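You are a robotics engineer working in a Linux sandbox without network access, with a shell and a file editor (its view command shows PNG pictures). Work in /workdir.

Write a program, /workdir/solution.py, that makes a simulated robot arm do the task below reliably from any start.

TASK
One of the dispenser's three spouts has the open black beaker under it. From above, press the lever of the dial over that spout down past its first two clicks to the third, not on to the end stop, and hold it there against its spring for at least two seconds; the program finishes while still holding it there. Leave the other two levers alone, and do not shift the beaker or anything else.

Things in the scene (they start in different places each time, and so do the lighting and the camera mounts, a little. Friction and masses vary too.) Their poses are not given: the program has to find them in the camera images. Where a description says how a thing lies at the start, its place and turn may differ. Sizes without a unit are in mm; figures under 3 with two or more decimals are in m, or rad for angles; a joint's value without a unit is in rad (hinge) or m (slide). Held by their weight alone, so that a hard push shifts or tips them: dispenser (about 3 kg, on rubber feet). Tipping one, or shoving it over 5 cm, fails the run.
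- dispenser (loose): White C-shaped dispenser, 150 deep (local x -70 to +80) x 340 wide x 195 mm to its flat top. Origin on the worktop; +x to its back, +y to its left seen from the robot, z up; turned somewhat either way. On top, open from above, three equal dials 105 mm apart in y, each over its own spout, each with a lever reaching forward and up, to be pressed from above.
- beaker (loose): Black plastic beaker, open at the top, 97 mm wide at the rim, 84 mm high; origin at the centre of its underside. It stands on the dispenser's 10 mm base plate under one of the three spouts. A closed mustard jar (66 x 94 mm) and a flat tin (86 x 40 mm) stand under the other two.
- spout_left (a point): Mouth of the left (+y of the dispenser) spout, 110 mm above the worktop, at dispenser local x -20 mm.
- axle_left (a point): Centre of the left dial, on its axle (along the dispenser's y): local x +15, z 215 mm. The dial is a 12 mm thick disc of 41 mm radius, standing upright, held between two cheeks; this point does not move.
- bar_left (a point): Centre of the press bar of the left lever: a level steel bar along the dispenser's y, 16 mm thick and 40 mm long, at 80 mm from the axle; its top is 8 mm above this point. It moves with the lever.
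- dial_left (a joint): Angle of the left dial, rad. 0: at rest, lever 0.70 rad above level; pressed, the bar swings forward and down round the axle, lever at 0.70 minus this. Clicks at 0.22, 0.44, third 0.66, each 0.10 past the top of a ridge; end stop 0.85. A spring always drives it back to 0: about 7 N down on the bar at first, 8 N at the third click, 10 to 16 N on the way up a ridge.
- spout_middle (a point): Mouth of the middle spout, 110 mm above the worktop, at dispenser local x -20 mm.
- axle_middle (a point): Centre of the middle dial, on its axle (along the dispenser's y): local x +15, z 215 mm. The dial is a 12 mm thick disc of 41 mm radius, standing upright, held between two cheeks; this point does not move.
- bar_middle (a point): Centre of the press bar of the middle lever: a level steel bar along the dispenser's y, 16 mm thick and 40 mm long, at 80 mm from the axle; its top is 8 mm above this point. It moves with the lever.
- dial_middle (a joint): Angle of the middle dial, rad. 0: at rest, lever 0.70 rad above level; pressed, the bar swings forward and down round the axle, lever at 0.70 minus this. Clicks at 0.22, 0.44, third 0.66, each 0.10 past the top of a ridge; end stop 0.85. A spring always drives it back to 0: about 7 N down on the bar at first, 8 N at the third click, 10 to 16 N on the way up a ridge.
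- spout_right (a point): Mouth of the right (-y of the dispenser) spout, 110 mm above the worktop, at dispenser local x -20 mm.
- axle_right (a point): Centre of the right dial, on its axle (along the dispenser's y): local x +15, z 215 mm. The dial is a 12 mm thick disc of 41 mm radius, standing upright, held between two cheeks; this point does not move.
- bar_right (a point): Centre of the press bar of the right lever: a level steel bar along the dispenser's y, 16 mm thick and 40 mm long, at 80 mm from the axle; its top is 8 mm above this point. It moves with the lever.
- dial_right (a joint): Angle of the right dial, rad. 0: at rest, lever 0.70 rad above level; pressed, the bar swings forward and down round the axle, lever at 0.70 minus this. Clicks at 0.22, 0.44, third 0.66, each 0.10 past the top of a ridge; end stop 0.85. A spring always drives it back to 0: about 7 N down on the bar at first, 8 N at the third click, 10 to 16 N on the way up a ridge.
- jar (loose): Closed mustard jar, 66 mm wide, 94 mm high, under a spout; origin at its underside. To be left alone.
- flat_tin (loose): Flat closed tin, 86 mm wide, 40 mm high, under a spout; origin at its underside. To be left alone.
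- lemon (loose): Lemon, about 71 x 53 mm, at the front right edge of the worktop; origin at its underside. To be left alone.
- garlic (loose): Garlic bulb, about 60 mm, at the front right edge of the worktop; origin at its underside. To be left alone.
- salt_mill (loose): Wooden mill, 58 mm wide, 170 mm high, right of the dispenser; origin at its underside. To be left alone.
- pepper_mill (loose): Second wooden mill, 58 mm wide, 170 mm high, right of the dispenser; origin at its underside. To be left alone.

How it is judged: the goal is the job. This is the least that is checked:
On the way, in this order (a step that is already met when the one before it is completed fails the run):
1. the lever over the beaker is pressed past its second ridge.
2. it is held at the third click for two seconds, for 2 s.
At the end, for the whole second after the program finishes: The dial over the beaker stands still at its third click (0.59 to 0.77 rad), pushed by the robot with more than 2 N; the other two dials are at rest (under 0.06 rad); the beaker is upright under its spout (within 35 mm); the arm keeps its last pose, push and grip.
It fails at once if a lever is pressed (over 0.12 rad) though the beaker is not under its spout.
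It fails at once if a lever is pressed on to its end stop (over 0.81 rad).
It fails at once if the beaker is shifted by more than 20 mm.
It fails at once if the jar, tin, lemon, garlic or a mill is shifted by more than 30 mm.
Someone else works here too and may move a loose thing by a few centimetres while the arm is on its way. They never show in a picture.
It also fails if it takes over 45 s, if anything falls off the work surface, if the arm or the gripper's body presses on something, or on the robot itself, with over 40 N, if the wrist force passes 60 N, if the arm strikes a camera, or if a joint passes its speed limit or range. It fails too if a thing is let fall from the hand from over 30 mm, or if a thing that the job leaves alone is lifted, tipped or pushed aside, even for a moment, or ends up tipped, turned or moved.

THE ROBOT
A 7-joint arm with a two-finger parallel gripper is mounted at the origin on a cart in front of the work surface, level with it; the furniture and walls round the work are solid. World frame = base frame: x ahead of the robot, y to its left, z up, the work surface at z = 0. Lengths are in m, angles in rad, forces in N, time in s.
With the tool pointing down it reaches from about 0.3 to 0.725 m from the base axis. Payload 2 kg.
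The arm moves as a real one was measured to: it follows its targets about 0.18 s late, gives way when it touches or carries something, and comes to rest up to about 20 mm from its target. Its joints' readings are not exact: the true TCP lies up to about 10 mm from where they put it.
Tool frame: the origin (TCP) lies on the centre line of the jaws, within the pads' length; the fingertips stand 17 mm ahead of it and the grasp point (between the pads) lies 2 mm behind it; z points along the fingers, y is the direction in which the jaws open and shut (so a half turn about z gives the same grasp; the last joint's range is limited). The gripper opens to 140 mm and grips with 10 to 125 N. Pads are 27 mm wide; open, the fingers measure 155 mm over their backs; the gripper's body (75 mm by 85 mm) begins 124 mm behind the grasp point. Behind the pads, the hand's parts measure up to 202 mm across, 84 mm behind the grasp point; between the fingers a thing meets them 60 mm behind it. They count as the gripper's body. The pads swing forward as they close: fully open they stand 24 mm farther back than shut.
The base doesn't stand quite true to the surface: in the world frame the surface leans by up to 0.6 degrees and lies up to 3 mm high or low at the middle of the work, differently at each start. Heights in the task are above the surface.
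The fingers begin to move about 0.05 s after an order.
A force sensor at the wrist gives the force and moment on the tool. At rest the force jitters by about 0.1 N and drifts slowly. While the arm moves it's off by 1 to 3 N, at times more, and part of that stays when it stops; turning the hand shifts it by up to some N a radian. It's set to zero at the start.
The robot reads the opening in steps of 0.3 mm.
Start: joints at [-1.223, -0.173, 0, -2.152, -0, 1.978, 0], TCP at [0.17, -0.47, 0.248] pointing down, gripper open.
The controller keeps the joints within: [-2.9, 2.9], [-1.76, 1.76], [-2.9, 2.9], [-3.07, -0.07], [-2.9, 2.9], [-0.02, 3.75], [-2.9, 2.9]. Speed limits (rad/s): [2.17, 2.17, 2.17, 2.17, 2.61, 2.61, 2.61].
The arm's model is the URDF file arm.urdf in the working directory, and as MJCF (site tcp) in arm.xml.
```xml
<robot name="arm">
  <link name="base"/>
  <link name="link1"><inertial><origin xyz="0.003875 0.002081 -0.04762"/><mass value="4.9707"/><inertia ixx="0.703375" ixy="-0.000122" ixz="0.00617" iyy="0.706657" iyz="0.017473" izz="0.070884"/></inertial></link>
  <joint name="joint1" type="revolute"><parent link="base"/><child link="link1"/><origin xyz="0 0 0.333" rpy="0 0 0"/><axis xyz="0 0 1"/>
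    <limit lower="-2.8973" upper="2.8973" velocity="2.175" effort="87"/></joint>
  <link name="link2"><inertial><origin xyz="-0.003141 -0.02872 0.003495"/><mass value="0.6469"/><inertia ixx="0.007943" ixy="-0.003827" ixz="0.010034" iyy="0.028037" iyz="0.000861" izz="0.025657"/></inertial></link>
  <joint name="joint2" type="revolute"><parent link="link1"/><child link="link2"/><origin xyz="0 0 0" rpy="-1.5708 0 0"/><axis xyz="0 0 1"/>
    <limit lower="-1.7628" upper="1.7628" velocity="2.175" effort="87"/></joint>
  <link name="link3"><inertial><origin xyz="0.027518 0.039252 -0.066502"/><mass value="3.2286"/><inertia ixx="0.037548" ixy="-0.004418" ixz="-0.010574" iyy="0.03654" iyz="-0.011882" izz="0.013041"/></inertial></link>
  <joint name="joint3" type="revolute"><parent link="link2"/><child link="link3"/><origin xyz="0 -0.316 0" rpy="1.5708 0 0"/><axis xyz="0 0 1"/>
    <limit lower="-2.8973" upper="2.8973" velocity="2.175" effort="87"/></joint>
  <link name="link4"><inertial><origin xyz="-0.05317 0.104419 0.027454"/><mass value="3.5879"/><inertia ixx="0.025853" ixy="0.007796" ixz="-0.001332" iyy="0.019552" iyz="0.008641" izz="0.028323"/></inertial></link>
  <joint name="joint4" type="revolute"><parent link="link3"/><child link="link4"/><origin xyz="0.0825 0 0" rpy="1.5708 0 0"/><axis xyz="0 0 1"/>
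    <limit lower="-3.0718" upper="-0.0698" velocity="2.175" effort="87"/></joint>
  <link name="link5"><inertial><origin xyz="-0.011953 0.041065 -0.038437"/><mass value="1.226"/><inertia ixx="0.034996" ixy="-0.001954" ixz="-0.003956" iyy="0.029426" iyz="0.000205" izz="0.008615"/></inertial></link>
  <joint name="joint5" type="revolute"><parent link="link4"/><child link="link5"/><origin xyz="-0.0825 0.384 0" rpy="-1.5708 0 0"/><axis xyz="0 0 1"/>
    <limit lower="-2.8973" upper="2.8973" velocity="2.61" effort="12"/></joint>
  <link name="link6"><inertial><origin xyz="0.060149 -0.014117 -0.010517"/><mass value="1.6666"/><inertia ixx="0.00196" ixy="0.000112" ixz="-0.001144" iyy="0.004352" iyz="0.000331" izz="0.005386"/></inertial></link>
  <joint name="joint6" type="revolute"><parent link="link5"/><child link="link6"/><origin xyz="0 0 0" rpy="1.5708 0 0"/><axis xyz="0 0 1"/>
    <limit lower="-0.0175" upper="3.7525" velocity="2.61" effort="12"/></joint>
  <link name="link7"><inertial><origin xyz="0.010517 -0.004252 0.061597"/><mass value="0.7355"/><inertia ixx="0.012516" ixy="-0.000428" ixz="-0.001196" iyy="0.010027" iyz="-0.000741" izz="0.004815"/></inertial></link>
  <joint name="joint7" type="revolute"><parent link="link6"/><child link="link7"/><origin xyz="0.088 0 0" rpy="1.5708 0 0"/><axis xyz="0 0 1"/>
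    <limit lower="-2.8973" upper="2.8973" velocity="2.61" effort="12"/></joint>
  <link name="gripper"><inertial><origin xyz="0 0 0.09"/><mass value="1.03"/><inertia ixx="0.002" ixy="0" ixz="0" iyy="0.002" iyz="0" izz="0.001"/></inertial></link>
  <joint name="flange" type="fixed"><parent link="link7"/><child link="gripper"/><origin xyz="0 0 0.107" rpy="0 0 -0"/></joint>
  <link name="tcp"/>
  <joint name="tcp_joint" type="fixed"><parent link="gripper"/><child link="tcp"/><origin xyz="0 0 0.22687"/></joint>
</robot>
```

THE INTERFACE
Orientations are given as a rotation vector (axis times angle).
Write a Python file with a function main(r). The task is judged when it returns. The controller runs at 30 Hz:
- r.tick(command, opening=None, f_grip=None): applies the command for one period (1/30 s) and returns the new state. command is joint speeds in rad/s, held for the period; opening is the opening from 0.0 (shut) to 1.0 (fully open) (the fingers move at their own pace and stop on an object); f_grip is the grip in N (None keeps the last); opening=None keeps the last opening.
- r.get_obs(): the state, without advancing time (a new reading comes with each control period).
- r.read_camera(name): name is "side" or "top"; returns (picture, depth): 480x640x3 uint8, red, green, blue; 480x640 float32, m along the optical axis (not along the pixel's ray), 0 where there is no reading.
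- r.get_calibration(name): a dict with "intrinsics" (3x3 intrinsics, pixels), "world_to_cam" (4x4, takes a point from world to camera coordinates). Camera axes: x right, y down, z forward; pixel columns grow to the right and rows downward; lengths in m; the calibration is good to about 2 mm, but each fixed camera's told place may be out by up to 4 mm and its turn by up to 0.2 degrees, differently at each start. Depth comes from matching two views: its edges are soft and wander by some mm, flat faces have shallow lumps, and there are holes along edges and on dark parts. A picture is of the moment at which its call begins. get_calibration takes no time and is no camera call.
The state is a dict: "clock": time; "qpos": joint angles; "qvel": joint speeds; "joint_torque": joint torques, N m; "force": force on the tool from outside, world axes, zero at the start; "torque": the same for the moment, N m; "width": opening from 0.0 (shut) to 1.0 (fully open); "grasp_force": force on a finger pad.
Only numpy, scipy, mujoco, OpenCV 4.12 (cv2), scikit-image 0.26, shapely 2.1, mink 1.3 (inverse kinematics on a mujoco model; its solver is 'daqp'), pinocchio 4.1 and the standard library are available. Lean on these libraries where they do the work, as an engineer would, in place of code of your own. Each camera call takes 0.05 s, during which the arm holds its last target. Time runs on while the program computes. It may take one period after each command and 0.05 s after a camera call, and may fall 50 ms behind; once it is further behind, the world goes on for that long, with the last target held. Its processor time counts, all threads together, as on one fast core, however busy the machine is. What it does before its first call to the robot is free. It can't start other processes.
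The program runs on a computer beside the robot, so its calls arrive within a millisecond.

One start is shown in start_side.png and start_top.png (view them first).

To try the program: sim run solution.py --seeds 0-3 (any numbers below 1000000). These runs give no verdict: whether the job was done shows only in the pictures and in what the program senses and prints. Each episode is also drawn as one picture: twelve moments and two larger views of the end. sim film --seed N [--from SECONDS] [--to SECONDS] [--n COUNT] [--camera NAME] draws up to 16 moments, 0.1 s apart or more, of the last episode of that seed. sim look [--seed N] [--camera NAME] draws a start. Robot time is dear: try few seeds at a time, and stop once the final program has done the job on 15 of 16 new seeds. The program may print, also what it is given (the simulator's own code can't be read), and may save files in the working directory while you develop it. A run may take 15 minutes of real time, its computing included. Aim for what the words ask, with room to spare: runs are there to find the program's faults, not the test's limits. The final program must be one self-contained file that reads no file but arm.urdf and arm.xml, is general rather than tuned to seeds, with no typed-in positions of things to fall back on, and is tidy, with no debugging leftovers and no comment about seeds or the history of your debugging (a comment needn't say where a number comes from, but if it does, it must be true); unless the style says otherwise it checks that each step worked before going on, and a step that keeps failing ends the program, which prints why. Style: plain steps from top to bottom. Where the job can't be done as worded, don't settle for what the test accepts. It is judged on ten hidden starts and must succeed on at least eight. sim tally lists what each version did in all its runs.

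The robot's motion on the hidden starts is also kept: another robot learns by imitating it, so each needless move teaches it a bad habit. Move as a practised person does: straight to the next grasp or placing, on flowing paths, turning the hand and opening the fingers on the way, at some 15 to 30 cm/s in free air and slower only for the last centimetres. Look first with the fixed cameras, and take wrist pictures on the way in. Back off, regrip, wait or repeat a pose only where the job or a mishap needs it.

View /workdir/start_side.png

View /workdir/start_top.png

```bash
cd /workdir; ls -la; cat arm.xml; sim --help; sim run --help; sim look --help; sim film --help
```

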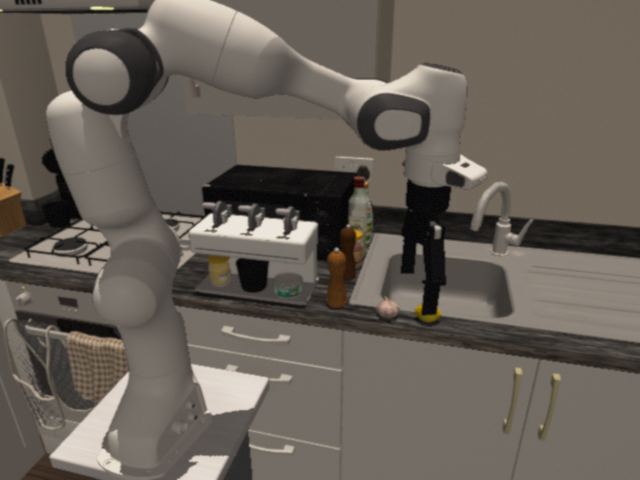

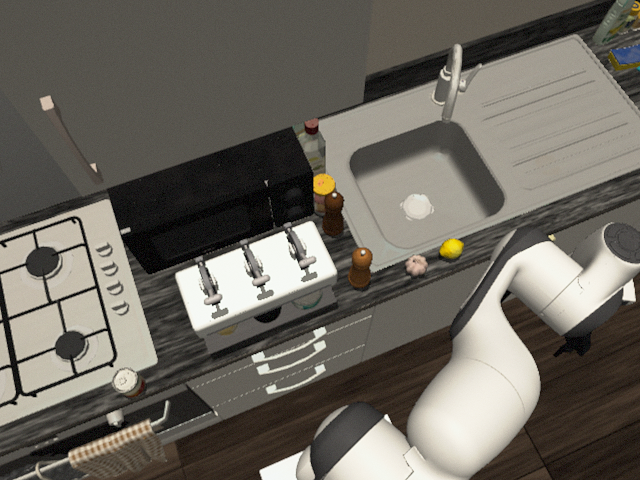

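```text
total 932
drwxr-xr-x  3 agent agent   4096 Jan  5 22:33 .
drwxr-xr-x 23 root  root    4096 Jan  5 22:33 ..
-rw-r--r--  1 agent agent   3564 Jan  1  1970 arm.urdf
-rw-r--r--  1 agent agent   2537 Jan  1  1970 arm.xml
drwxr-xr-x  2 agent agent   4096 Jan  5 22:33 pics
-rw-r--r--  1 agent agent 383352 Jan  1  1970 start_side.png
-rw-r--r--  1 agent agent 547965 Jan  1  1970 start_top.png
<mujoco model="arm">
  <compiler angle="radian" eulerseq="XYZ"/>
  <worldbody>
    <body name="link1" pos="0 0 0.333" euler="0 0 0">
      <joint name="joint1" axis="0 0 1" range="-2.8973 2.8973" armature="0.0347"/>
      <inertial pos="0.003875 0.002081 -0.04762" mass="4.9707" fullinertia="0.703375 0.706657 0.070884 -0.000122 0.00617 0.017473"/>
      <body name="link2" pos="0 0 0" euler="-1.5708 0 0">
        <joint name="joint2" axis="0 0 1" range="-1.7628 1.7628" armature="0.0878"/>
        <inertial pos="-0.003141 -0.02872 0.003495" mass="0.6469" fullinertia="0.007943 0.028037 0.025657 -0.003827 0.010034 0.000861"/>
        <body name="link3" pos="0 -0.316 0" euler="1.5708 0 0">
          <joint name="joint3" axis="0 0 1" range="-2.8973 2.8973" armature="0.0958"/>
          <inertial pos="0.027518 0.039252 -0.066502" mass="3.2286" fullinertia="0.037548 0.03654 0.013041 -0.004418 -0.010574 -0.011882"/>
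          <body name="link4" pos="0.0825 0 0" euler="1.5708 0 0">
            <joint name="joint4" axis="0 0 1" range="-3.0718 -0.0698" armature="0.032"/>
            <inertial pos="-0.05317 0.104419 0.027454" mass="3.5879" fullinertia="0.025853 0.019552 0.028323 0.007796 -0.001332 0.008641"/>
            <body name="link5" pos="-0.0825 0.384 0" euler="-1.5708 0 0">
              <joint name="joint5" axis="0 0 1" range="-2.8973 2.8973" armature="0.0621"/>
              <inertial pos="-0.011953 0.041065 -0.038437" mass="1.226" fullinertia="0.034996 0.029426 0.008615 -0.001954 -0.003956 0.000205"/>
              <body name="link6" pos="0 0 0" euler="1.5708 0 0">
                <joint name="joint6" axis="0 0 1" range="-0.0175 3.7525" armature="0.0664"/>
                <inertial pos="0.060149 -0.014117 -0.010517" mass="1.6666" fullinertia="0.00196 0.004352 0.005386 0.000112 -0.001144 0.000331"/>
                <body name="link7" pos="0.088 0 0" euler="1.5708 0 0">
                  <joint name="joint7" axis="0 0 1" range="-2.8973 2.8973" armature="0.021"/>
                  <inertial pos="0.010517 -0.004252 0.061597" mass="0.7355" fullinertia="0.012516 0.010027 0.004815 -0.000428 -0.001196 -0.000741"/>
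                  <body name="gripper" pos="0 0 0.107" euler="0 0 -0">
                    <inertial pos="0 0 0.090" mass="1.03" diaginertia="0.002 0.002 0.001"/>
                    <site name="tcp" pos="0 0 0.22687"/>
                  </body>
                </body>
              </body>
            </body>
          </body>
        </body>
      </body>
    </body>
  </worldbody>
</mujoco>usage: sim [-h] {run,look,film,tally} ...

positional arguments:
  {run,look,film,tally}

options:
  -h, --help            show this help message and exit
usage: sim run [-h] [--seeds SEEDS] [--film] program

positional arguments:
  program

options:
  -h, --help     show this help message and exit
  --seeds SEEDS
  --film
usage: sim look [-h] [--seed SEED] [--camera CAMERA]

options:
  -h, --help       show this help message and exit
  --seed SEED
  --camera CAMERA
usage: sim film [-h] [--seed SEED] [--from START] [--to STOP] [--n N]
                [--camera CAMERA]

options:
  -h, --help       show this help message and exit
  --seed SEED
  --from START
  --to STOP
  --n N
  --camera CAMERA
```

```bash
cd /workdir; mkdir -p data; cat > cap.py <<'E'
import numpy as np, glob
def main(r):
    d={}
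    for n in ("side","top"):
        for k in range(2):
            im,de=r.read_camera(n); d[f"{n}_rgb{k}"]=im; d[f"{n}_d{k}"]=de
        c=r.get_calibration(n); d[n+"_K"]=c["intrinsics"]; d[n+"_T"]=c["world_to_cam"]
    i=int(abs(np.array(d["top_T"]).sum())*1e6)%100000
    np.savez_compressed(f"data/c{i}.npz",**d)
    print(i, r.get_obs(), np.linalg.inv(d["top_T"])[:3,3], np.linalg.inv(d["side_T"])[:3,3], d["top_K"], d["side_K"])
E
sim run cap.py --seeds 0-7; ls data pics; nproc
```

```text
seed 0: ran (1.92 s, 0.42 s of it while the program computed)
  peaks (forces smoothed over 0.04 s; joint_speed as a share of its limit): {'wrist_N': 0.05, 'joint_speed': 0.0}
  printed:
    14470 {'clock': 0.625, 'qpos': array([-1.22300364e+00, -1.74004049e-01, -1.33002061e-06, -2.15556534e+00,
           -4.26163683e-06,  1.97832906e+00, -5.97559226e-06]), 'qvel': array([ 2.59918318e-05, -8.89104185e-04,  8.91155830e-04, -2.12147240e-04,
            3.79375931e-04,  2.33421334e-04,  3.21948870e-04]), 'joint_torque': array([-3.78231723e-02, -2.57360784e+01, -2.81592312e-01,  2.43775534e+01,
            7.23344403e-01,  2.69004527e+00,  9.57498836e-03]), 'force': array([-0.08528639, -0.06435064, -0.0578713 ]), 'torque': array([-6.08451248e-05,  4.19878510e-03,  6.39776002e-04]), 'grasp_force': 0.0, 'width': 0.9993428571428571} [0.0345756  0.08415531 1.35538785] [-0.63344299 -0.49416321  0.69464135] [[573.03629349   0.         323.15350496]
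     [  0.         573.03629349 241.97745577]
     [  0.           0.           1.        ]] [[470.00494467   0.         317.97679102]
     [  0.         470.00494467 237.3736237 ]
     [  0.           0.           1.        ]]
seed 1: ran (1.89 s, 0.39 s of it while the program computed)
  peaks (forces smoothed over 0.04 s; joint_speed as a share of its limit): {'wrist_N': 0.06, 'joint_speed': 0.0}
  printed:
    17609 {'clock': 0.5917, 'qpos': array([-1.22300295e+00, -1.73997876e-01, -5.09362207e-06, -2.15558532e+00,
            1.96567809e-06,  1.97832653e+00,  1.15395258e-06]), 'qvel': array([ 3.11774008e-04,  5.48780257e-04, -1.17311965e-05,  1.86323396e-04,
           -2.97000268e-04,  2.00803562e-04,  2.31598701e-05]), 'joint_torque': array([  0.22414457, -25.79396875,   0.03885978,  24.37668112,
             0.66423485,   2.67618377,  -0.05329963]), 'force': array([-0.09510872,  0.02704437, -0.00406315]), 'torque': array([ 0.00722816,  0.00091036, -0.0021884 ]), 'grasp_force': 0.0, 'width': 0.9993428571428571} [0.0477714  0.08098896 1.35224179] [-0.61005907 -0.48469766  0.72619921] [[573.03629349   0.         323.15350496]
     [  0.         573.03629349 241.97745577]
     [  0.           0.           1.        ]] [[470.00494467   0.         317.97679102]
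     [  0.         470.00494467 237.3736237 ]
     [  0.           0.           1.        ]]
seed 2: ran (1.93 s, 0.43 s of it while the program computed)
  peaks (forces smoothed over 0.04 s; joint_speed as a share of its limit): {'wrist_N': 0.05, 'joint_speed': 0.0}
  printed:
    47006 {'clock': 0.6333, 'qpos': array([-1.22299811e+00, -1.74010139e-01, -1.17099496e-06, -2.15556832e+00,
           -7.63209631e-06,  1.97832869e+00,  1.12415670e-06]), 'qvel': array([ 2.44419219e-05,  2.77083642e-05,  5.06341308e-04, -7.60610719e-05,
           -8.96981764e-05,  5.97211511e-04, -5.53073535e-04]), 'joint_torque': array([-1.34022560e-01, -2.56087911e+01, -2.48664670e-01,  2.43983772e+01,
            6.29865973e-01,  2.63381630e+00, -1.05800852e-02]), 'force': array([ 0.0450227 ,  0.05326724, -0.00961257]), 'torque': array([-0.00890558,  0.00165975, -0.00089093]), 'grasp_force': 0.0, 'width': 0.9993428571428571} [0.01869013 0.06414152 1.37505268] [-0.61275728 -0.49629424  0.70634883] [[573.03629349   0.         323.15350496]
     [  0.         573.03629349 241.97745577]
     [  0.           0.           1.        ]] [[470.00494467   0.         317.97679102]
     [  0.         470.00494467 237.3736237 ]
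     [  0.           0.           1.        ]]
seed 3: ran (1.92 s, 0.42 s of it while the program computed)
  peaks (forces smoothed over 0.04 s; joint_speed as a share of its limit): {'wrist_N': 0.07, 'joint_speed': 0.0}
  printed:
    15009 {'clock': 0.6167, 'qpos': array([-1.22300942e+00, -1.74006766e-01, -4.01600235e-06, -2.15557123e+00,
            1.62947920e-07,  1.97832646e+00, -2.31723325e-06]), 'qvel': array([ 2.93762014e-04, -2.20695644e-04, -4.45026603e-04,  2.60759303e-04,
           -2.77831862e-04,  1.19118044e-04,  2.62726858e-05]), 'joint_torque': array([ -0.25316761, -25.88290557,  -0.47065743,  24.371552  ,
             0.65558824,   2.71111834,   0.02652506]), 'force': array([-0.05958738, -0.01541194,  0.13563333]), 'torque': array([ 0.0005232 , -0.00122615, -0.00196908]), 'grasp_force': 0.0, 'width': 0.9993428571428571} [0.02302353 0.06919554 1.36345825] [-0.64084812 -0.49674165  0.69252668] [[573.03629349   0.         323.15350496]
     [  0.         573.03629349 241.97745577]
     [  0.           0.           1.        ]] [[470.00494467   0.         317.97679102]
     [  0.         470.00494467 237.3736237 ]
     [  0.           0.           1.        ]]
seed 4: ran (1.94 s, 0.44 s of it while the program computed)
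  peaks (forces smoothed over 0.04 s; joint_speed as a share of its limit): {'wrist_N': 0.06, 'joint_speed': 0.0}
  printed:
    32797 {'clock': 0.6417, 'qpos': array([-1.22300126e+00, -1.74006351e-01,  4.16704702e-07, -2.15557210e+00,
           -5.51628244e-06,  1.97832840e+00, -6.02303186e-06]), 'qvel': array([ 1.97476498e-04,  3.01005909e-04, -5.58976076e-05, -4.18047435e-05,
           -2.78809891e-04, -1.32495777e-03, -1.31079902e-04]), 'joint_torque': array([ 1.65076545e-01, -2.59326249e+01, -2.40474719e-02,  2.44149886e+01,
            6.78218450e-01,  2.62707669e+00,  1.40964899e-02]), 'force': array([ 0.04239902, -0.01111588, -0.0116107 ]), 'torque': array([-0.00203357,  0.00100865, -0.00475872]), 'grasp_force': 0.0, 'width': 0.9993428571428571} [0.04629079 0.08112517 1.3513093 ] [-0.62267568 -0.48185859  0.72747289] [[573.03629349   0.         323.15350496]
     [  0.         573.03629349 241.97745577]
     [  0.           0.           1.        ]] [[470.00494467   0.         317.97679102]
     [  0.         470.00494467 237.3736237 ]
     [  0.           0.           1.        ]]
seed 5: ran (1.93 s, 0.43 s of it while the program computed)
  peaks (forces smoothed over 0.04 s; joint_speed as a share of its limit): {'wrist_N': 0.04, 'joint_speed': 0.0}
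  printed:
    42048 {'clock': 0.6333, 'qpos': array([-1.22299615e+00, -1.74005848e-01, -4.95984482e-07, -2.15556841e+00,
            1.69709273e-06,  1.97832559e+00, -4.03505309e-06]), 'qvel': array([-0.0003775 ,  0.00105786, -0.00057316,  0.00018043,  0.00031564,
           -0.00011298,  0.00031586]), 'joint_torque': array([-9.29222181e-02, -2.56335127e+01, -2.99242448e-01,  2.44135441e+01,
            6.92927995e-01,  2.71728645e+00,  3.81879713e-03]), 'force': array([-0.02490072,  0.04338301, -0.04462532]), 'torque': array([ 0.00083038, -0.00369071,  0.00082755]), 'grasp_force': 0.0, 'width': 0.9993428571428571} [0.01241887 0.06747139 1.37649718] [-0.60385139 -0.50109986  0.69779015] [[573.03629349   0.         323.15350496]
     [  0.         573.03629349 241.97745577]
     [  0.           0.           1.        ]] [[470.00494467   0.         317.97679102]
     [  0.         470.00494467 237.3736237 ]
     [  0.           0.           1.        ]]
seed 6: ran (1.97 s, 0.47 s of it while the program computed)
  peaks (forces smoothed over 0.04 s; joint_speed as a share of its limit): {'wrist_N': 0.08, 'joint_speed': 0.0}
  printed:
    22506 {'clock': 0.6667, 'qpos': array([-1.22299490e+00, -1.74012853e-01, -2.14920051e-07, -2.15556637e+00,
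            2.94902593e-06,  1.97832887e+00, -3.16745767e-07]), 'qvel': array([ 3.04010355e-04,  1.82047737e-03,  2.46756917e-04, -3.67749529e-04,
           -4.40535332e-05,  9.74562741e-04,  7.02114254e-04]), 'joint_torque': array([ 1.32163115e-01, -2.57872041e+01,  5.00053159e-02,  2.43818827e+01,
            6.21782347e-01,  2.69072693e+00, -3.22287194e-03]), 'force': array([ 0.0642736 , -0.0911055 ,  0.03481951]), 'torque': array([-0.00308542, -0.01037779, -0.00085739]), 'grasp_force': 0.0, 'width': 0.9993428571428571} [0.03064902 0.05767394 1.38119944] [-0.62474636 -0.4984854   0.72642372] [[573.03629349   0.         323.15350496]
     [  0.         573.03629349 241.97745577]
     [  0.           0.           1.        ]] [[470.00494467   0.         317.97679102]
     [  0.         470.00494467 237.3736237 ]
     [  0.           0.           1.        ]]
seed 7: ran (1.93 s, 0.43 s of it while the program computed)
  peaks (forces smoothed over 0.04 s; joint_speed as a share of its limit): {'wrist_N': 0.05, 'joint_speed': 0.0}
  printed:
    49077 {'clock': 0.6333, 'qpos': array([-1.22300319e+00, -1.74005995e-01,  2.30282135e-07, -2.15557204e+00,
            2.97410603e-06,  1.97833559e+00,  5.40888405e-06]), 'qvel': array([ 1.04919822e-03,  4.27502316e-04, -3.02924151e-04, -9.98802104e-05,
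            3.38241965e-04,  4.20075150e-04, -1.11998819e-03]), 'joint_torque': array([ -0.25618566, -25.69838893,  -0.36602087,  24.31681333,
             0.63048497,   2.58684966,  -0.05024611]), 'force': array([0.03956131, 0.03102931, 0.108167  ]), 'torque': array([ 0.00307342, -0.00347755,  0.00273958]), 'grasp_force': 0.0, 'width': 0.9993428571428571} [0.03211067 0.07930954 1.34555193] [-0.63447798 -0.51597262  0.67966742] [[573.03629349   0.         323.15350496]
     [  0.         573.03629349 241.97745577]
     [  0.           0.           1.        ]] [[470.00494467   0.         317.97679102]
     [  0.         470.00494467 237.3736237 ]
     [  0.           0.           1.        ]]
8 run
data:
c14470.npz
c15009.npz
c17609.npz
c22506.npz
c32797.npz
c42048.npz
c47006.npz
c49077.npz

pics:
4
```

```bash
cd /workdir; i=0; for n in 14470 17609 47006 15009 32797 42048 22506 49077; do mv data/c$n.npz data/s$i.npz; i=$((i+1)); done
cat > v.py <<'E'
import numpy as np, cv2
rows=[];rows2=[]
def cloud(d,K,T):
    v,u=np.mgrid[:480,:640]
    P=np.stack([(u-K[0,2])/K[0,0]*d,(v-K[1,2])/K[1,1]*d,d],-1)
    return (P-T[:3,3])@T[:3,:3]
A=[];B=[]
for s in range(8):
    d=np.load(f"data/s{s}.npz")
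    A.append(cv2.resize(d["side_rgb0"][170:330,170:370,::-1],None,fx=2.4,fy=2.4,interpolation=cv2.INTER_CUBIC))
    B.append(cv2.resize(d["top_rgb0"][180:372,150:390,::-1],None,fx=2,fy=2,interpolation=cv2.INTER_CUBIC))
cv2.imwrite("a.png",np.vstack([np.hstack(A[:4]),np.hstack(B[:4]),np.hstack(A[4:]),np.hstack(B[4:])]))
d=np.load("data/s0.npz");o=[]
for n,sl in(("top",np.s_[200:360,160:360]),("side",np.s_[170:330,170:370])):
    P=cloud(d[n+"_d0"],d[n+"_K"],d[n+"_T"])
    z=cv2.applyColorMap(np.clip(((P[...,2]-.17)/.12 if n=="top" else (P[...,0]-.4)/.35)*255,0,255).astype(np.uint8),cv2.COLORMAP_TURBO); z[d[n+"_d0"]==0]=0
    o.append(np.hstack([cv2.resize(x[sl],None,fx=4.5,fy=4.5,interpolation=cv2.INTER_NEAREST) for x in (d[n+"_rgb0"][...,::-1],z)]))
    m=(d[n+"_d0"]>0)&(d[n+"_d1"]>0); print(np.median(abs(d[n+"_d0"]-d[n+"_d1"])[sl][m[sl]]))
cv2.imwrite("b.png",np.vstack(o))
E
python v.py
```

View /workdir/a.png

View /workdir/b.png

```text
0.003995359
0.004520297
```

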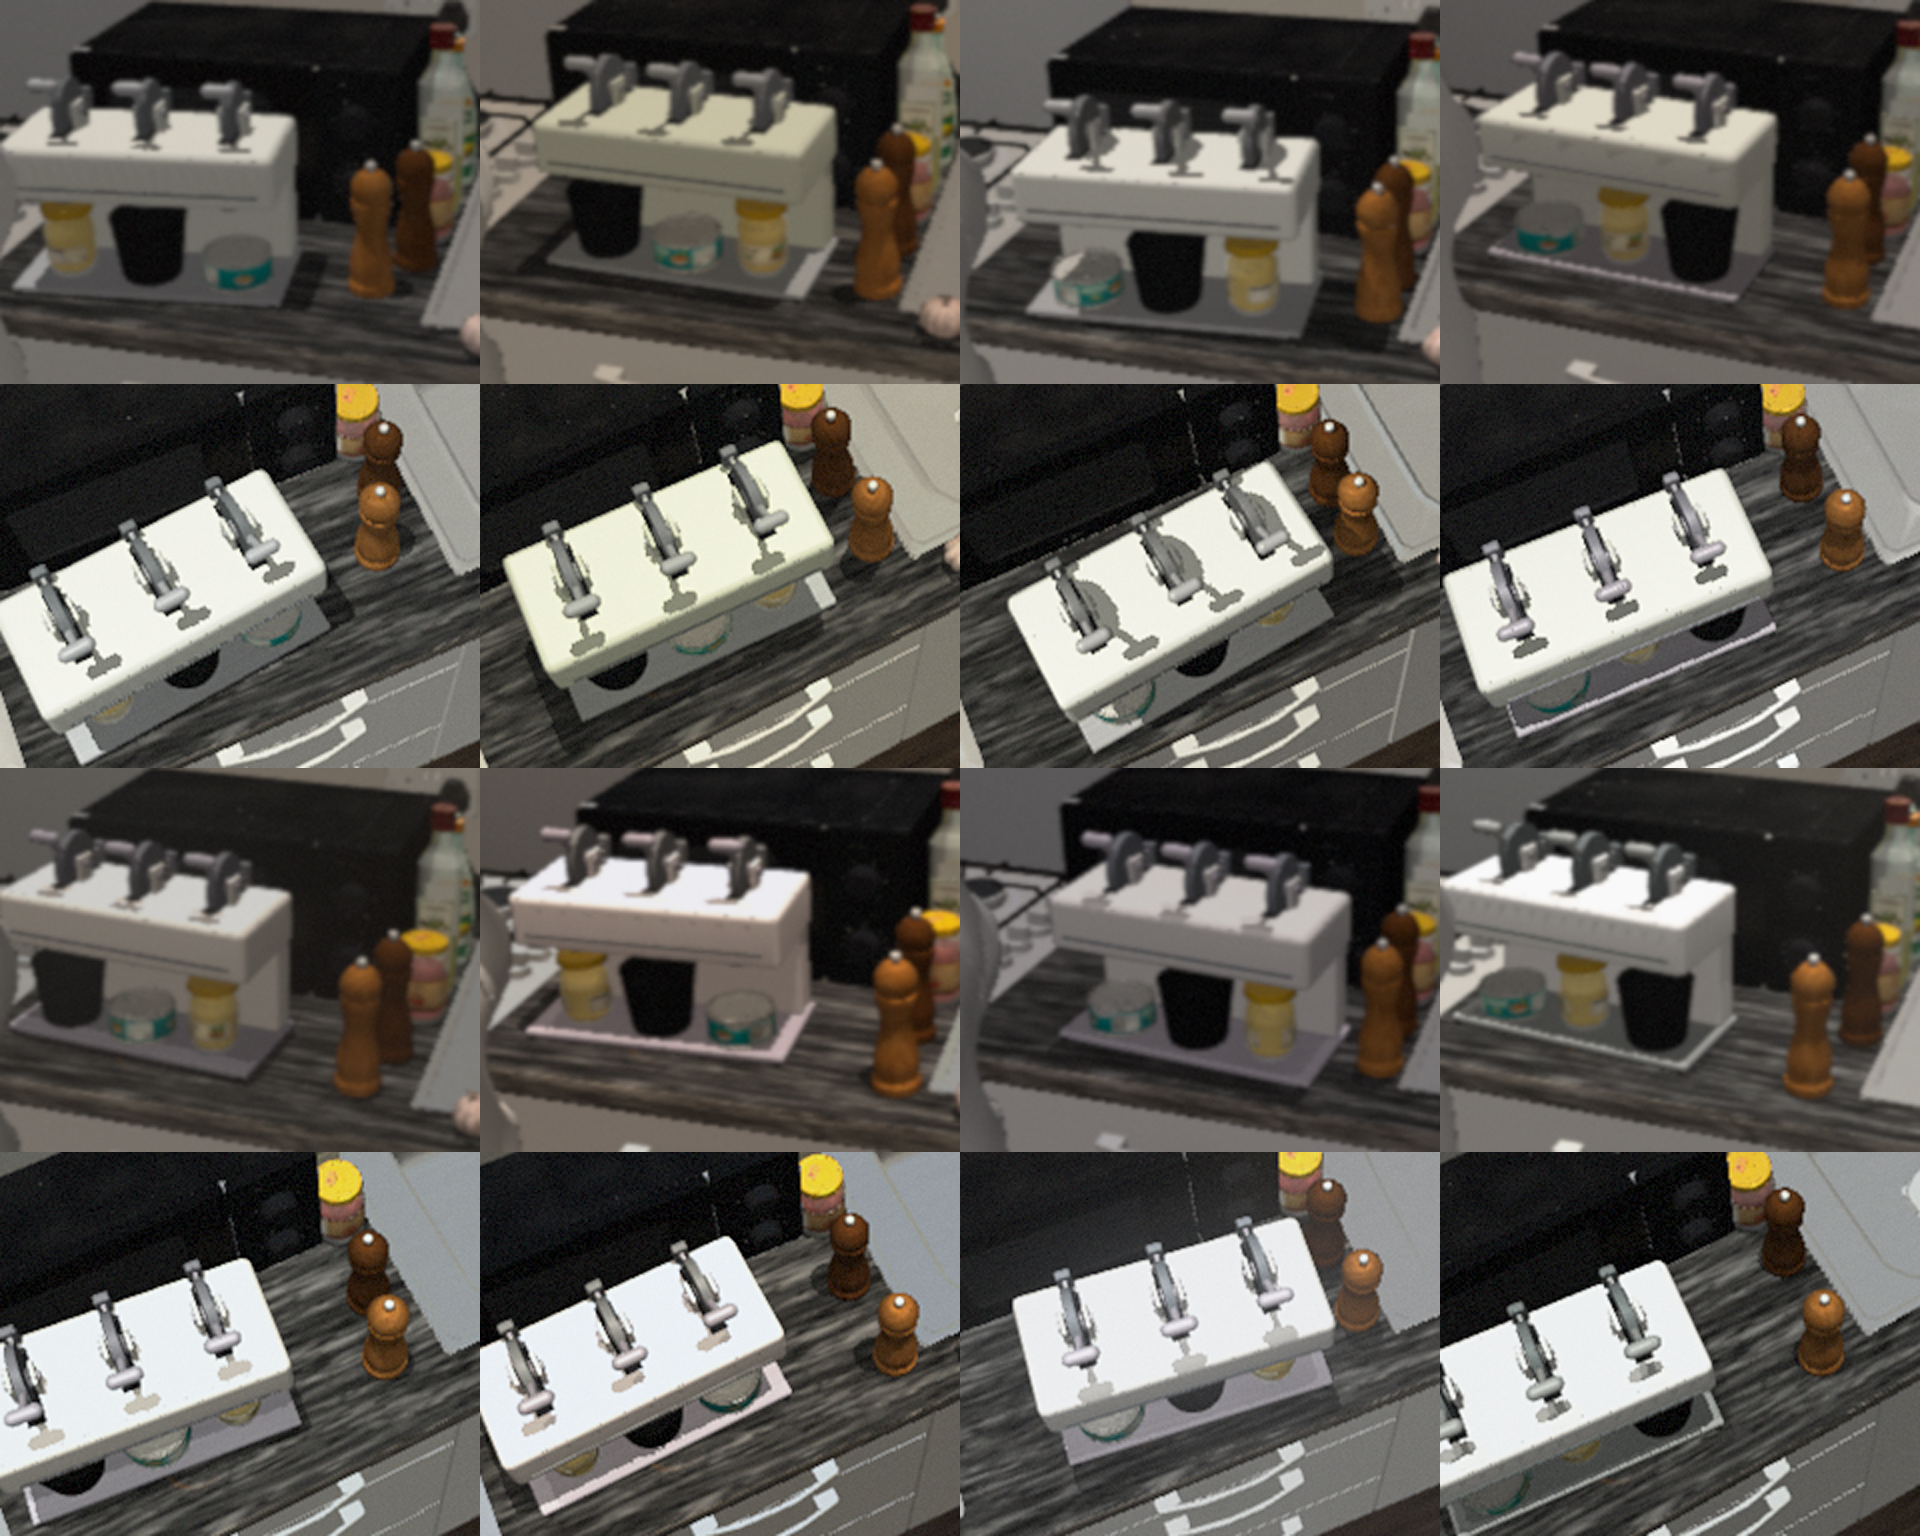

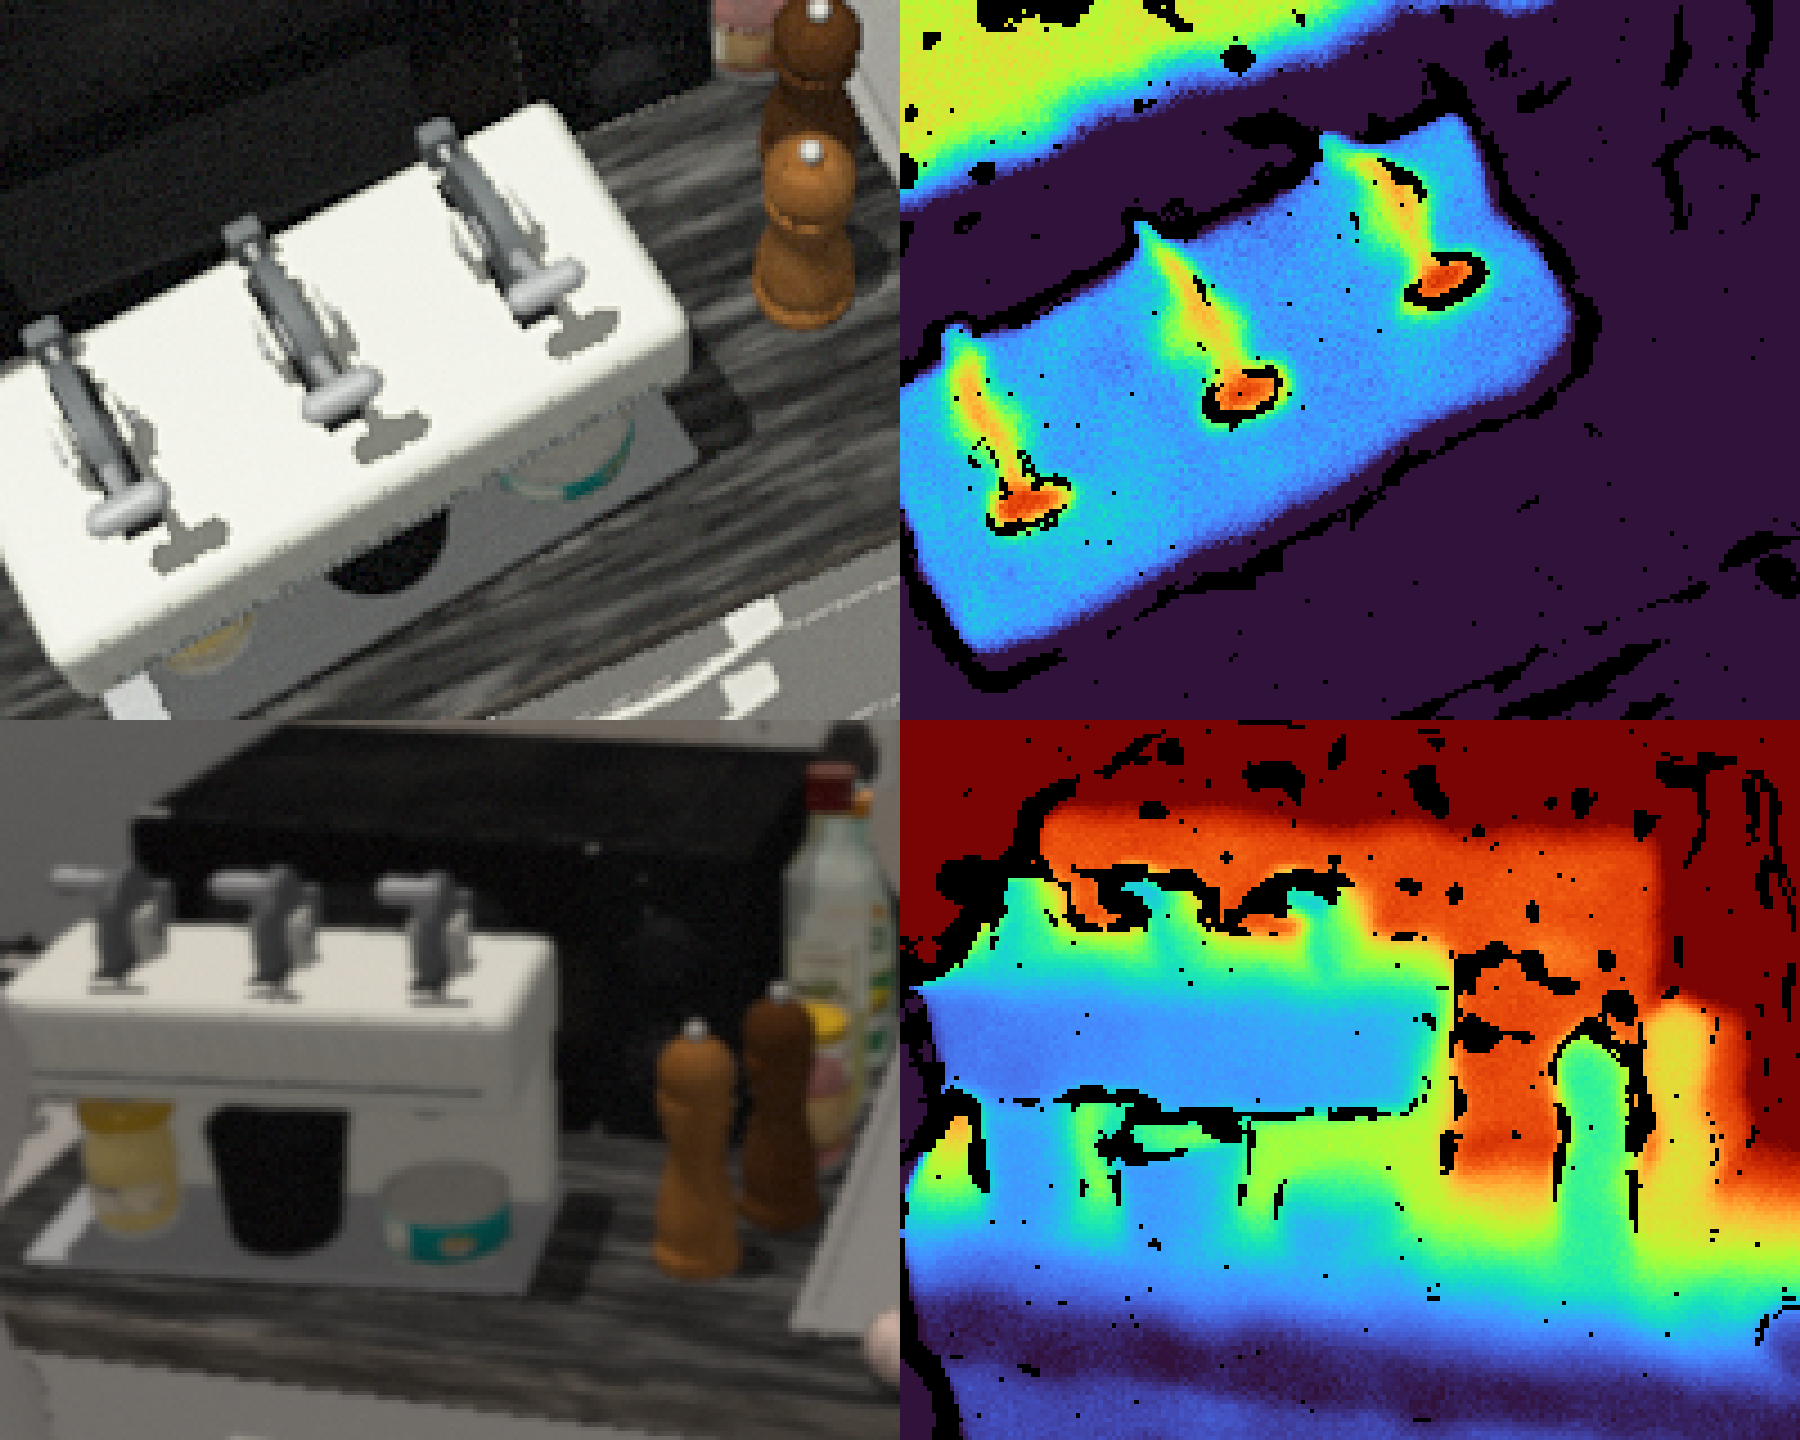

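```bash
cd /workdir; cat > g.py <<'E'
import numpy as np, cv2
from scipy import ndimage as ni
def cloud(d,K,T):
    v,u=np.mgrid[:480,:640]
    P=np.stack([(u-K[0,2])/K[0,0]*d,(v-K[1,2])/K[1,1]*d,d],-1)
    return (P-T[:3,3])@T[:3,:3]
if __name__=="__main__":
  for s in range(8):
    d=np.load(f"data/s{s}.npz")
    P=cloud(d["top_d0"],d["top_K"],d["top_T"]);g=d["top_rgb0"].min(2)
    m=(abs(P[...,2]-.195)<.012)&(g>120)
    l,n=ni.label(m);k=np.argmax(np.bincount(l.ravel())[1:])+1
    p=P[l==k];rc=cv2.minAreaRect(p[:,:2].astype(np.float32)*1000)
    print(s,np.round(rc[0],1),np.round(rc[1],1),round(rc[2],1),np.median(p[:,2]),np.median(g[l==k]))
  img=np.full((900,1800,3),255,np.uint8);img[...,0]=200
  for n in("top","side"):
    P=cloud(d[n+"_d0"],d[n+"_K"],d[n+"_T"]);c=d[n+"_rgb0"][...,::-1];ok=d[n+"_d0"]>0
    m=ok&(abs(P[...,1]-.1)<.35);p=P[m]
    u=((p[:,0]+.2)*600).astype(int);v=(800-p[:,2]*600).astype(int);o=(u>=0)&(u<900)&(v>=0)&(v<900);img[v[o],u[o]]=c[m][o]
    m=ok&(P[...,2]>.1);p=P[m]
    u=(1350-p[:,1]*600).astype(int);v=(780-p[:,0]*600).astype(int);o=(u>=900)&(u<1800)&(v>=0)&(v<900);img[v[o],u[o]]=c[m][o]
  cv2.imwrite("a.png",img)
E
python g.py; python -c "import matplotlib; print(matplotlib.__version__)"
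```

View /workdir/a.png

```text
0 [547.6  75. ] [152.7 333.4] 6.2 0.19556801639618945 234.0
1 [554.5  22.1] [206.9 142.5] 87.7 0.19036802367898217 219.0
2 [522.2  13.4] [156.6 328.9] 5.1 0.20211096679209017 230.0
3 [543.3  54.4] [330.6 153.5] 88.5 0.19626261389604027 233.0
4 [571.6  92.9] [326.4 150.3] 84.8 0.1910816869384736 235.0
5 [565.   75.7] [155.5 330.4] 2.8 0.19779607877206376 235.0
6 [541.   -7.6] [338.6 158.2] 85.8 0.2018457696124885 235.0
7 [565.5 100.1] [336.6 154.5] 85.1 0.19523444769881804 237.0
Traceback (most recent call last):
  File "<string>", line 1, in <module>
    import matplotlib; print(matplotlib.__version__)
    ^^^^^^^^^^^^^^^^^
ModuleNotFoundError: No module named 'matplotlib'
```

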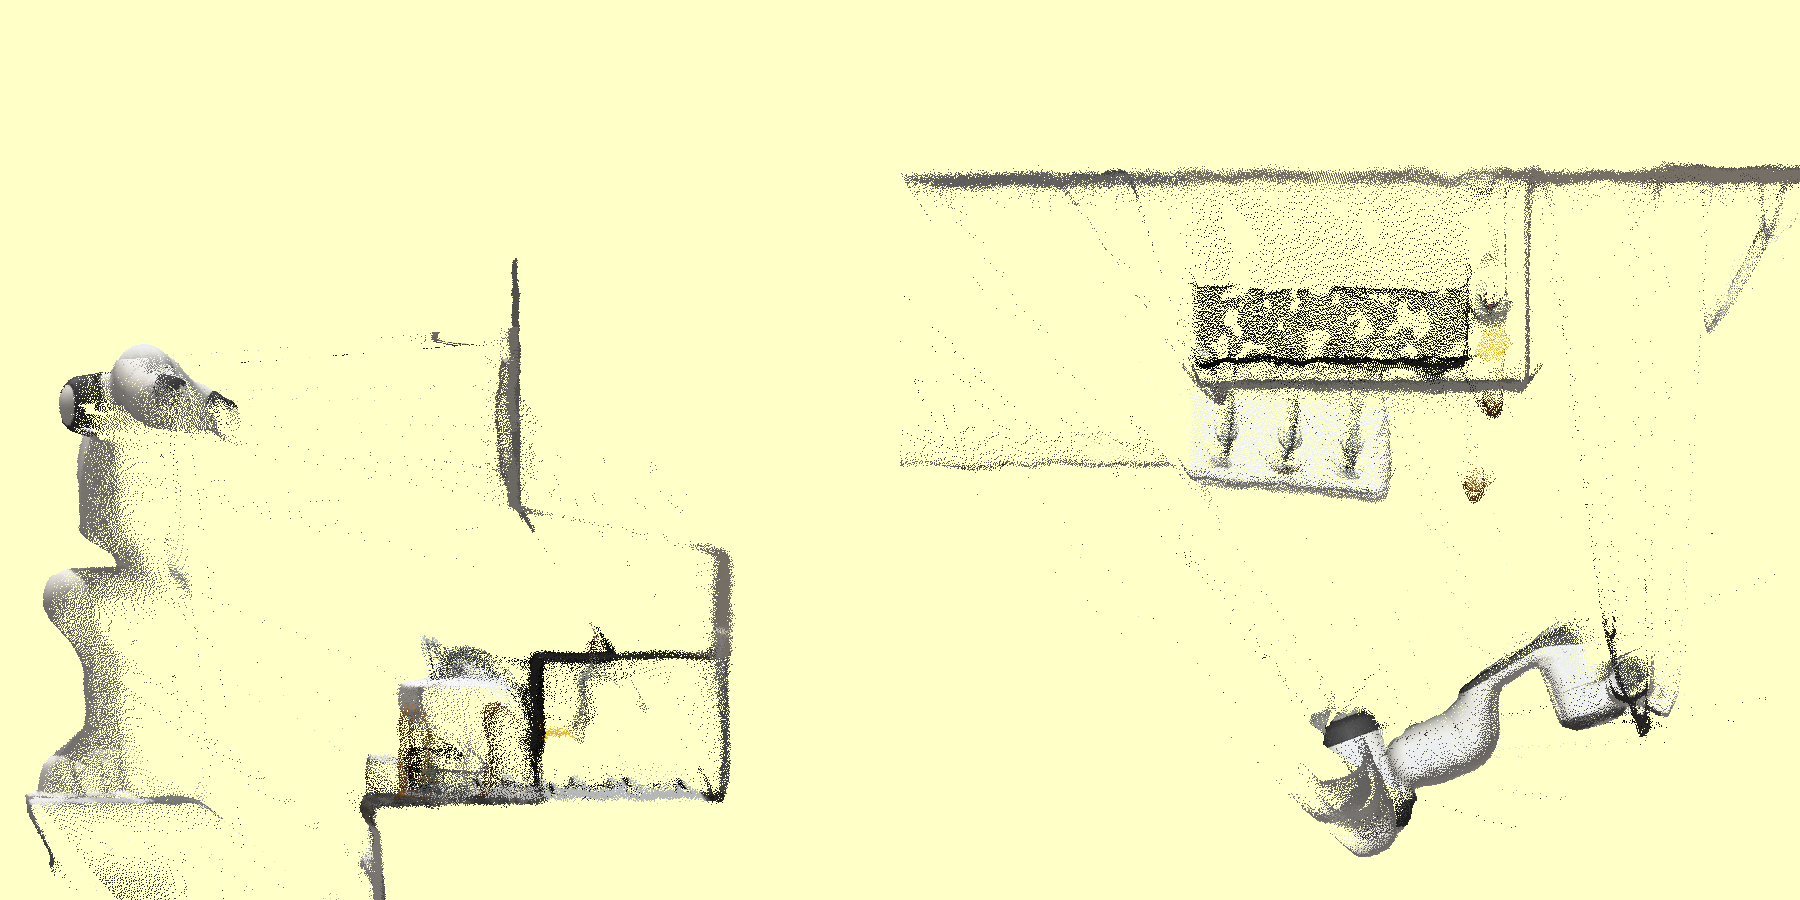

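```bash
cd /workdir; cat > exp.py <<'E'
import numpy as np, cv2, mujoco, pickle
from scipy import ndimage as ni
from scipy.spatial.transform import Rotation as Rot
M=mujoco.MjModel.from_xml_path("arm.xml");D=mujoco.MjData(M)
def fk(q):
    D.qpos[:]=q;mujoco.mj_kinematics(M,D);mujoco.mj_comPos(M,D)
    return D.site_xpos[0].copy(),D.site_xmat[0].reshape(3,3).copy()
def ik(q,p,R,n=4):
    q=q.copy();J=np.zeros((6,7))
    for _ in range(n):
        a,b=fk(q);mujoco.mj_jacSite(M,D,J[:3],J[3:],0)
        e=np.r_[p-a,Rot.from_matrix(R@b.T).as_rotvec()]
        f=[0,1,3,4,5,6];q[f]+=np.clip(np.linalg.solve(J[:,f],e),-.3,.3)
    return q
def cloud(d,K,T):
    v,u=np.mgrid[:480,:640]
    P=np.stack([(u-K[0,2])/K[0,0]*d,(v-K[1,2])/K[1,1]*d,d],-1)
    return (P-T[:3,3])@T[:3,:3]
def main(r):
    cal={n:r.get_calibration(n) for n in("top","side")};shots=[];log=[]
    def snap(tag):
        for n in cal: shots.append((tag,n,r.get_obs(),*r.read_camera(n)))
    snap("start")
    im,de=shots[0][3:];P=cloud(de,cal["top"]["intrinsics"],cal["top"]["world_to_cam"])
    l,n=ni.label((abs(P[...,2]-.195)<.02)&(im.min(2)>150));k=np.argmax(np.bincount(l.ravel())[1:])+1
    c,wh,a=cv2.minAreaRect(P[l==k][:,:2].astype(np.float32)*1000);yaw=np.radians((a+45)%90-45)
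    Rz=Rot.from_euler("z",yaw).as_matrix();o=np.r_[np.array(c)/1000,0]-Rz[:,0]*.005
    v=[]
    for y in(-.105,0,.105):
        p=cal["side"]["intrinsics"]@(cal["side"]["world_to_cam"]@np.r_[o+Rz@[-.02,y,.05],1])[:3];u,w=(p[:2]/p[2]).astype(int)
        v.append(shots[1][3][w-4:w+5,u-4:u+5].mean())
    y=(np.argmin(v)-1)*.105;print(o,yaw,v)
    R=Rz@np.diag([1.,-1,-1]);q=np.array([-1.223,-.173,0,-2.152,0,1.978,0]);q0=q.copy()
    def go(qn,ph):
        nonlocal q
        ob=r.tick((qn-q)*30,opening=0.,f_grip=60);q=qn;log.append((ph,q.copy(),ob,fk(q)[0],*fk(ob["qpos"])));return ob
    hov=o+Rz@[-.0462,y,.2745+.017+.035];q1=ik(q,hov,R,30)
    for i in range(1,106):
        s=i/105;s=s**3*(10-15*s+6*s*s);go(q0+(q1-q0)*s,0)
        if i in(60,72,84):snap(f"way{i}")
    for i in range(20):ob=go(q,1)
    off=np.zeros(7)
    for i in range(40):
        off+=.07*(q1-ob["qpos"]);ob=go(q1+off,2)
    snap("hover");f0=np.mean([x[2]["force"] for x in log[-8:]],0)
    p=hov.copy();zc=None
    for i in range(300):
        p[2]-=.02/30;z=fk(ob["qpos"])[0][2]
        if zc is None and ob["force"][2]-f0[2]>3.5:zc=z;print("contact",zc)
        if zc is None and z<.27:break
        dx=0
        if zc is not None:
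            h=.0515-(zc-z);dx=.0612-np.sqrt(.08**2-h*h)
            if zc-z>.045:break
        ob=go(ik(q-off,p+Rz[:,0]*dx,R)+off,3)
    for i in range(40):ob=go(q,4)
    snap("end")
    pickle.dump(dict(cal=cal,shots=shots,log=log,o=o,yaw=yaw,y=y),open(f"data/e{int(o[0]*1000)}.pk","wb"))
E
sim run exp.py --seeds 0-2; ls data pics
```

```text
seed 0: ran (13.77 s)
  peaks (forces smoothed over 0.04 s; joint_speed as a share of its limit): {'wrist_N': 19.83, 'joint_speed': 0.34}
  printed:
    [0.54440279 0.07621569 0.        ] 0.11384209718334676 [np.float64(85.65432098765432), np.float64(10.329218106995885), np.float64(84.67901234567901)]
    contact 0.2999114259234429
seed 1: ran (12.03 s)
  peaks (forces smoothed over 0.04 s; joint_speed as a share of its limit): {'wrist_N': 9.85, 'joint_speed': 0.37}
  printed:
    [0.55619733 0.04661624 0.        ] -0.043955740107866834 [np.float64(90.71604938271605), np.float64(92.51028806584362), np.float64(17.160493827160494)]
seed 2: ran (13.83 s)
  peaks (forces smoothed over 0.04 s; joint_speed as a share of its limit): {'wrist_N': 20.34, 'joint_speed': 0.31}
  printed:
    [0.51826746 0.01518514 0.        ] 0.08842527889141562 [np.float64(97.91358024691358), np.float64(11.592592592592593), np.float64(86.55555555555556)]
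    contact 0.2961729112207163
seed 0 drawn, picture: /workdir/pics/film_11_0.png
seed 1 drawn, picture: /workdir/pics/film_11_1.png
seed 2 drawn, picture: /workdir/pics/film_11_2.png
3 run
data:
e518.pk
e544.pk
e556.pk
s0.npz
s1.npz
s2.npz
s3.npz
s4.npz
s5.npz
s6.npz
s7.npz

pics:
film_11_0.png
film_11_1.png
film_11_2.png
```

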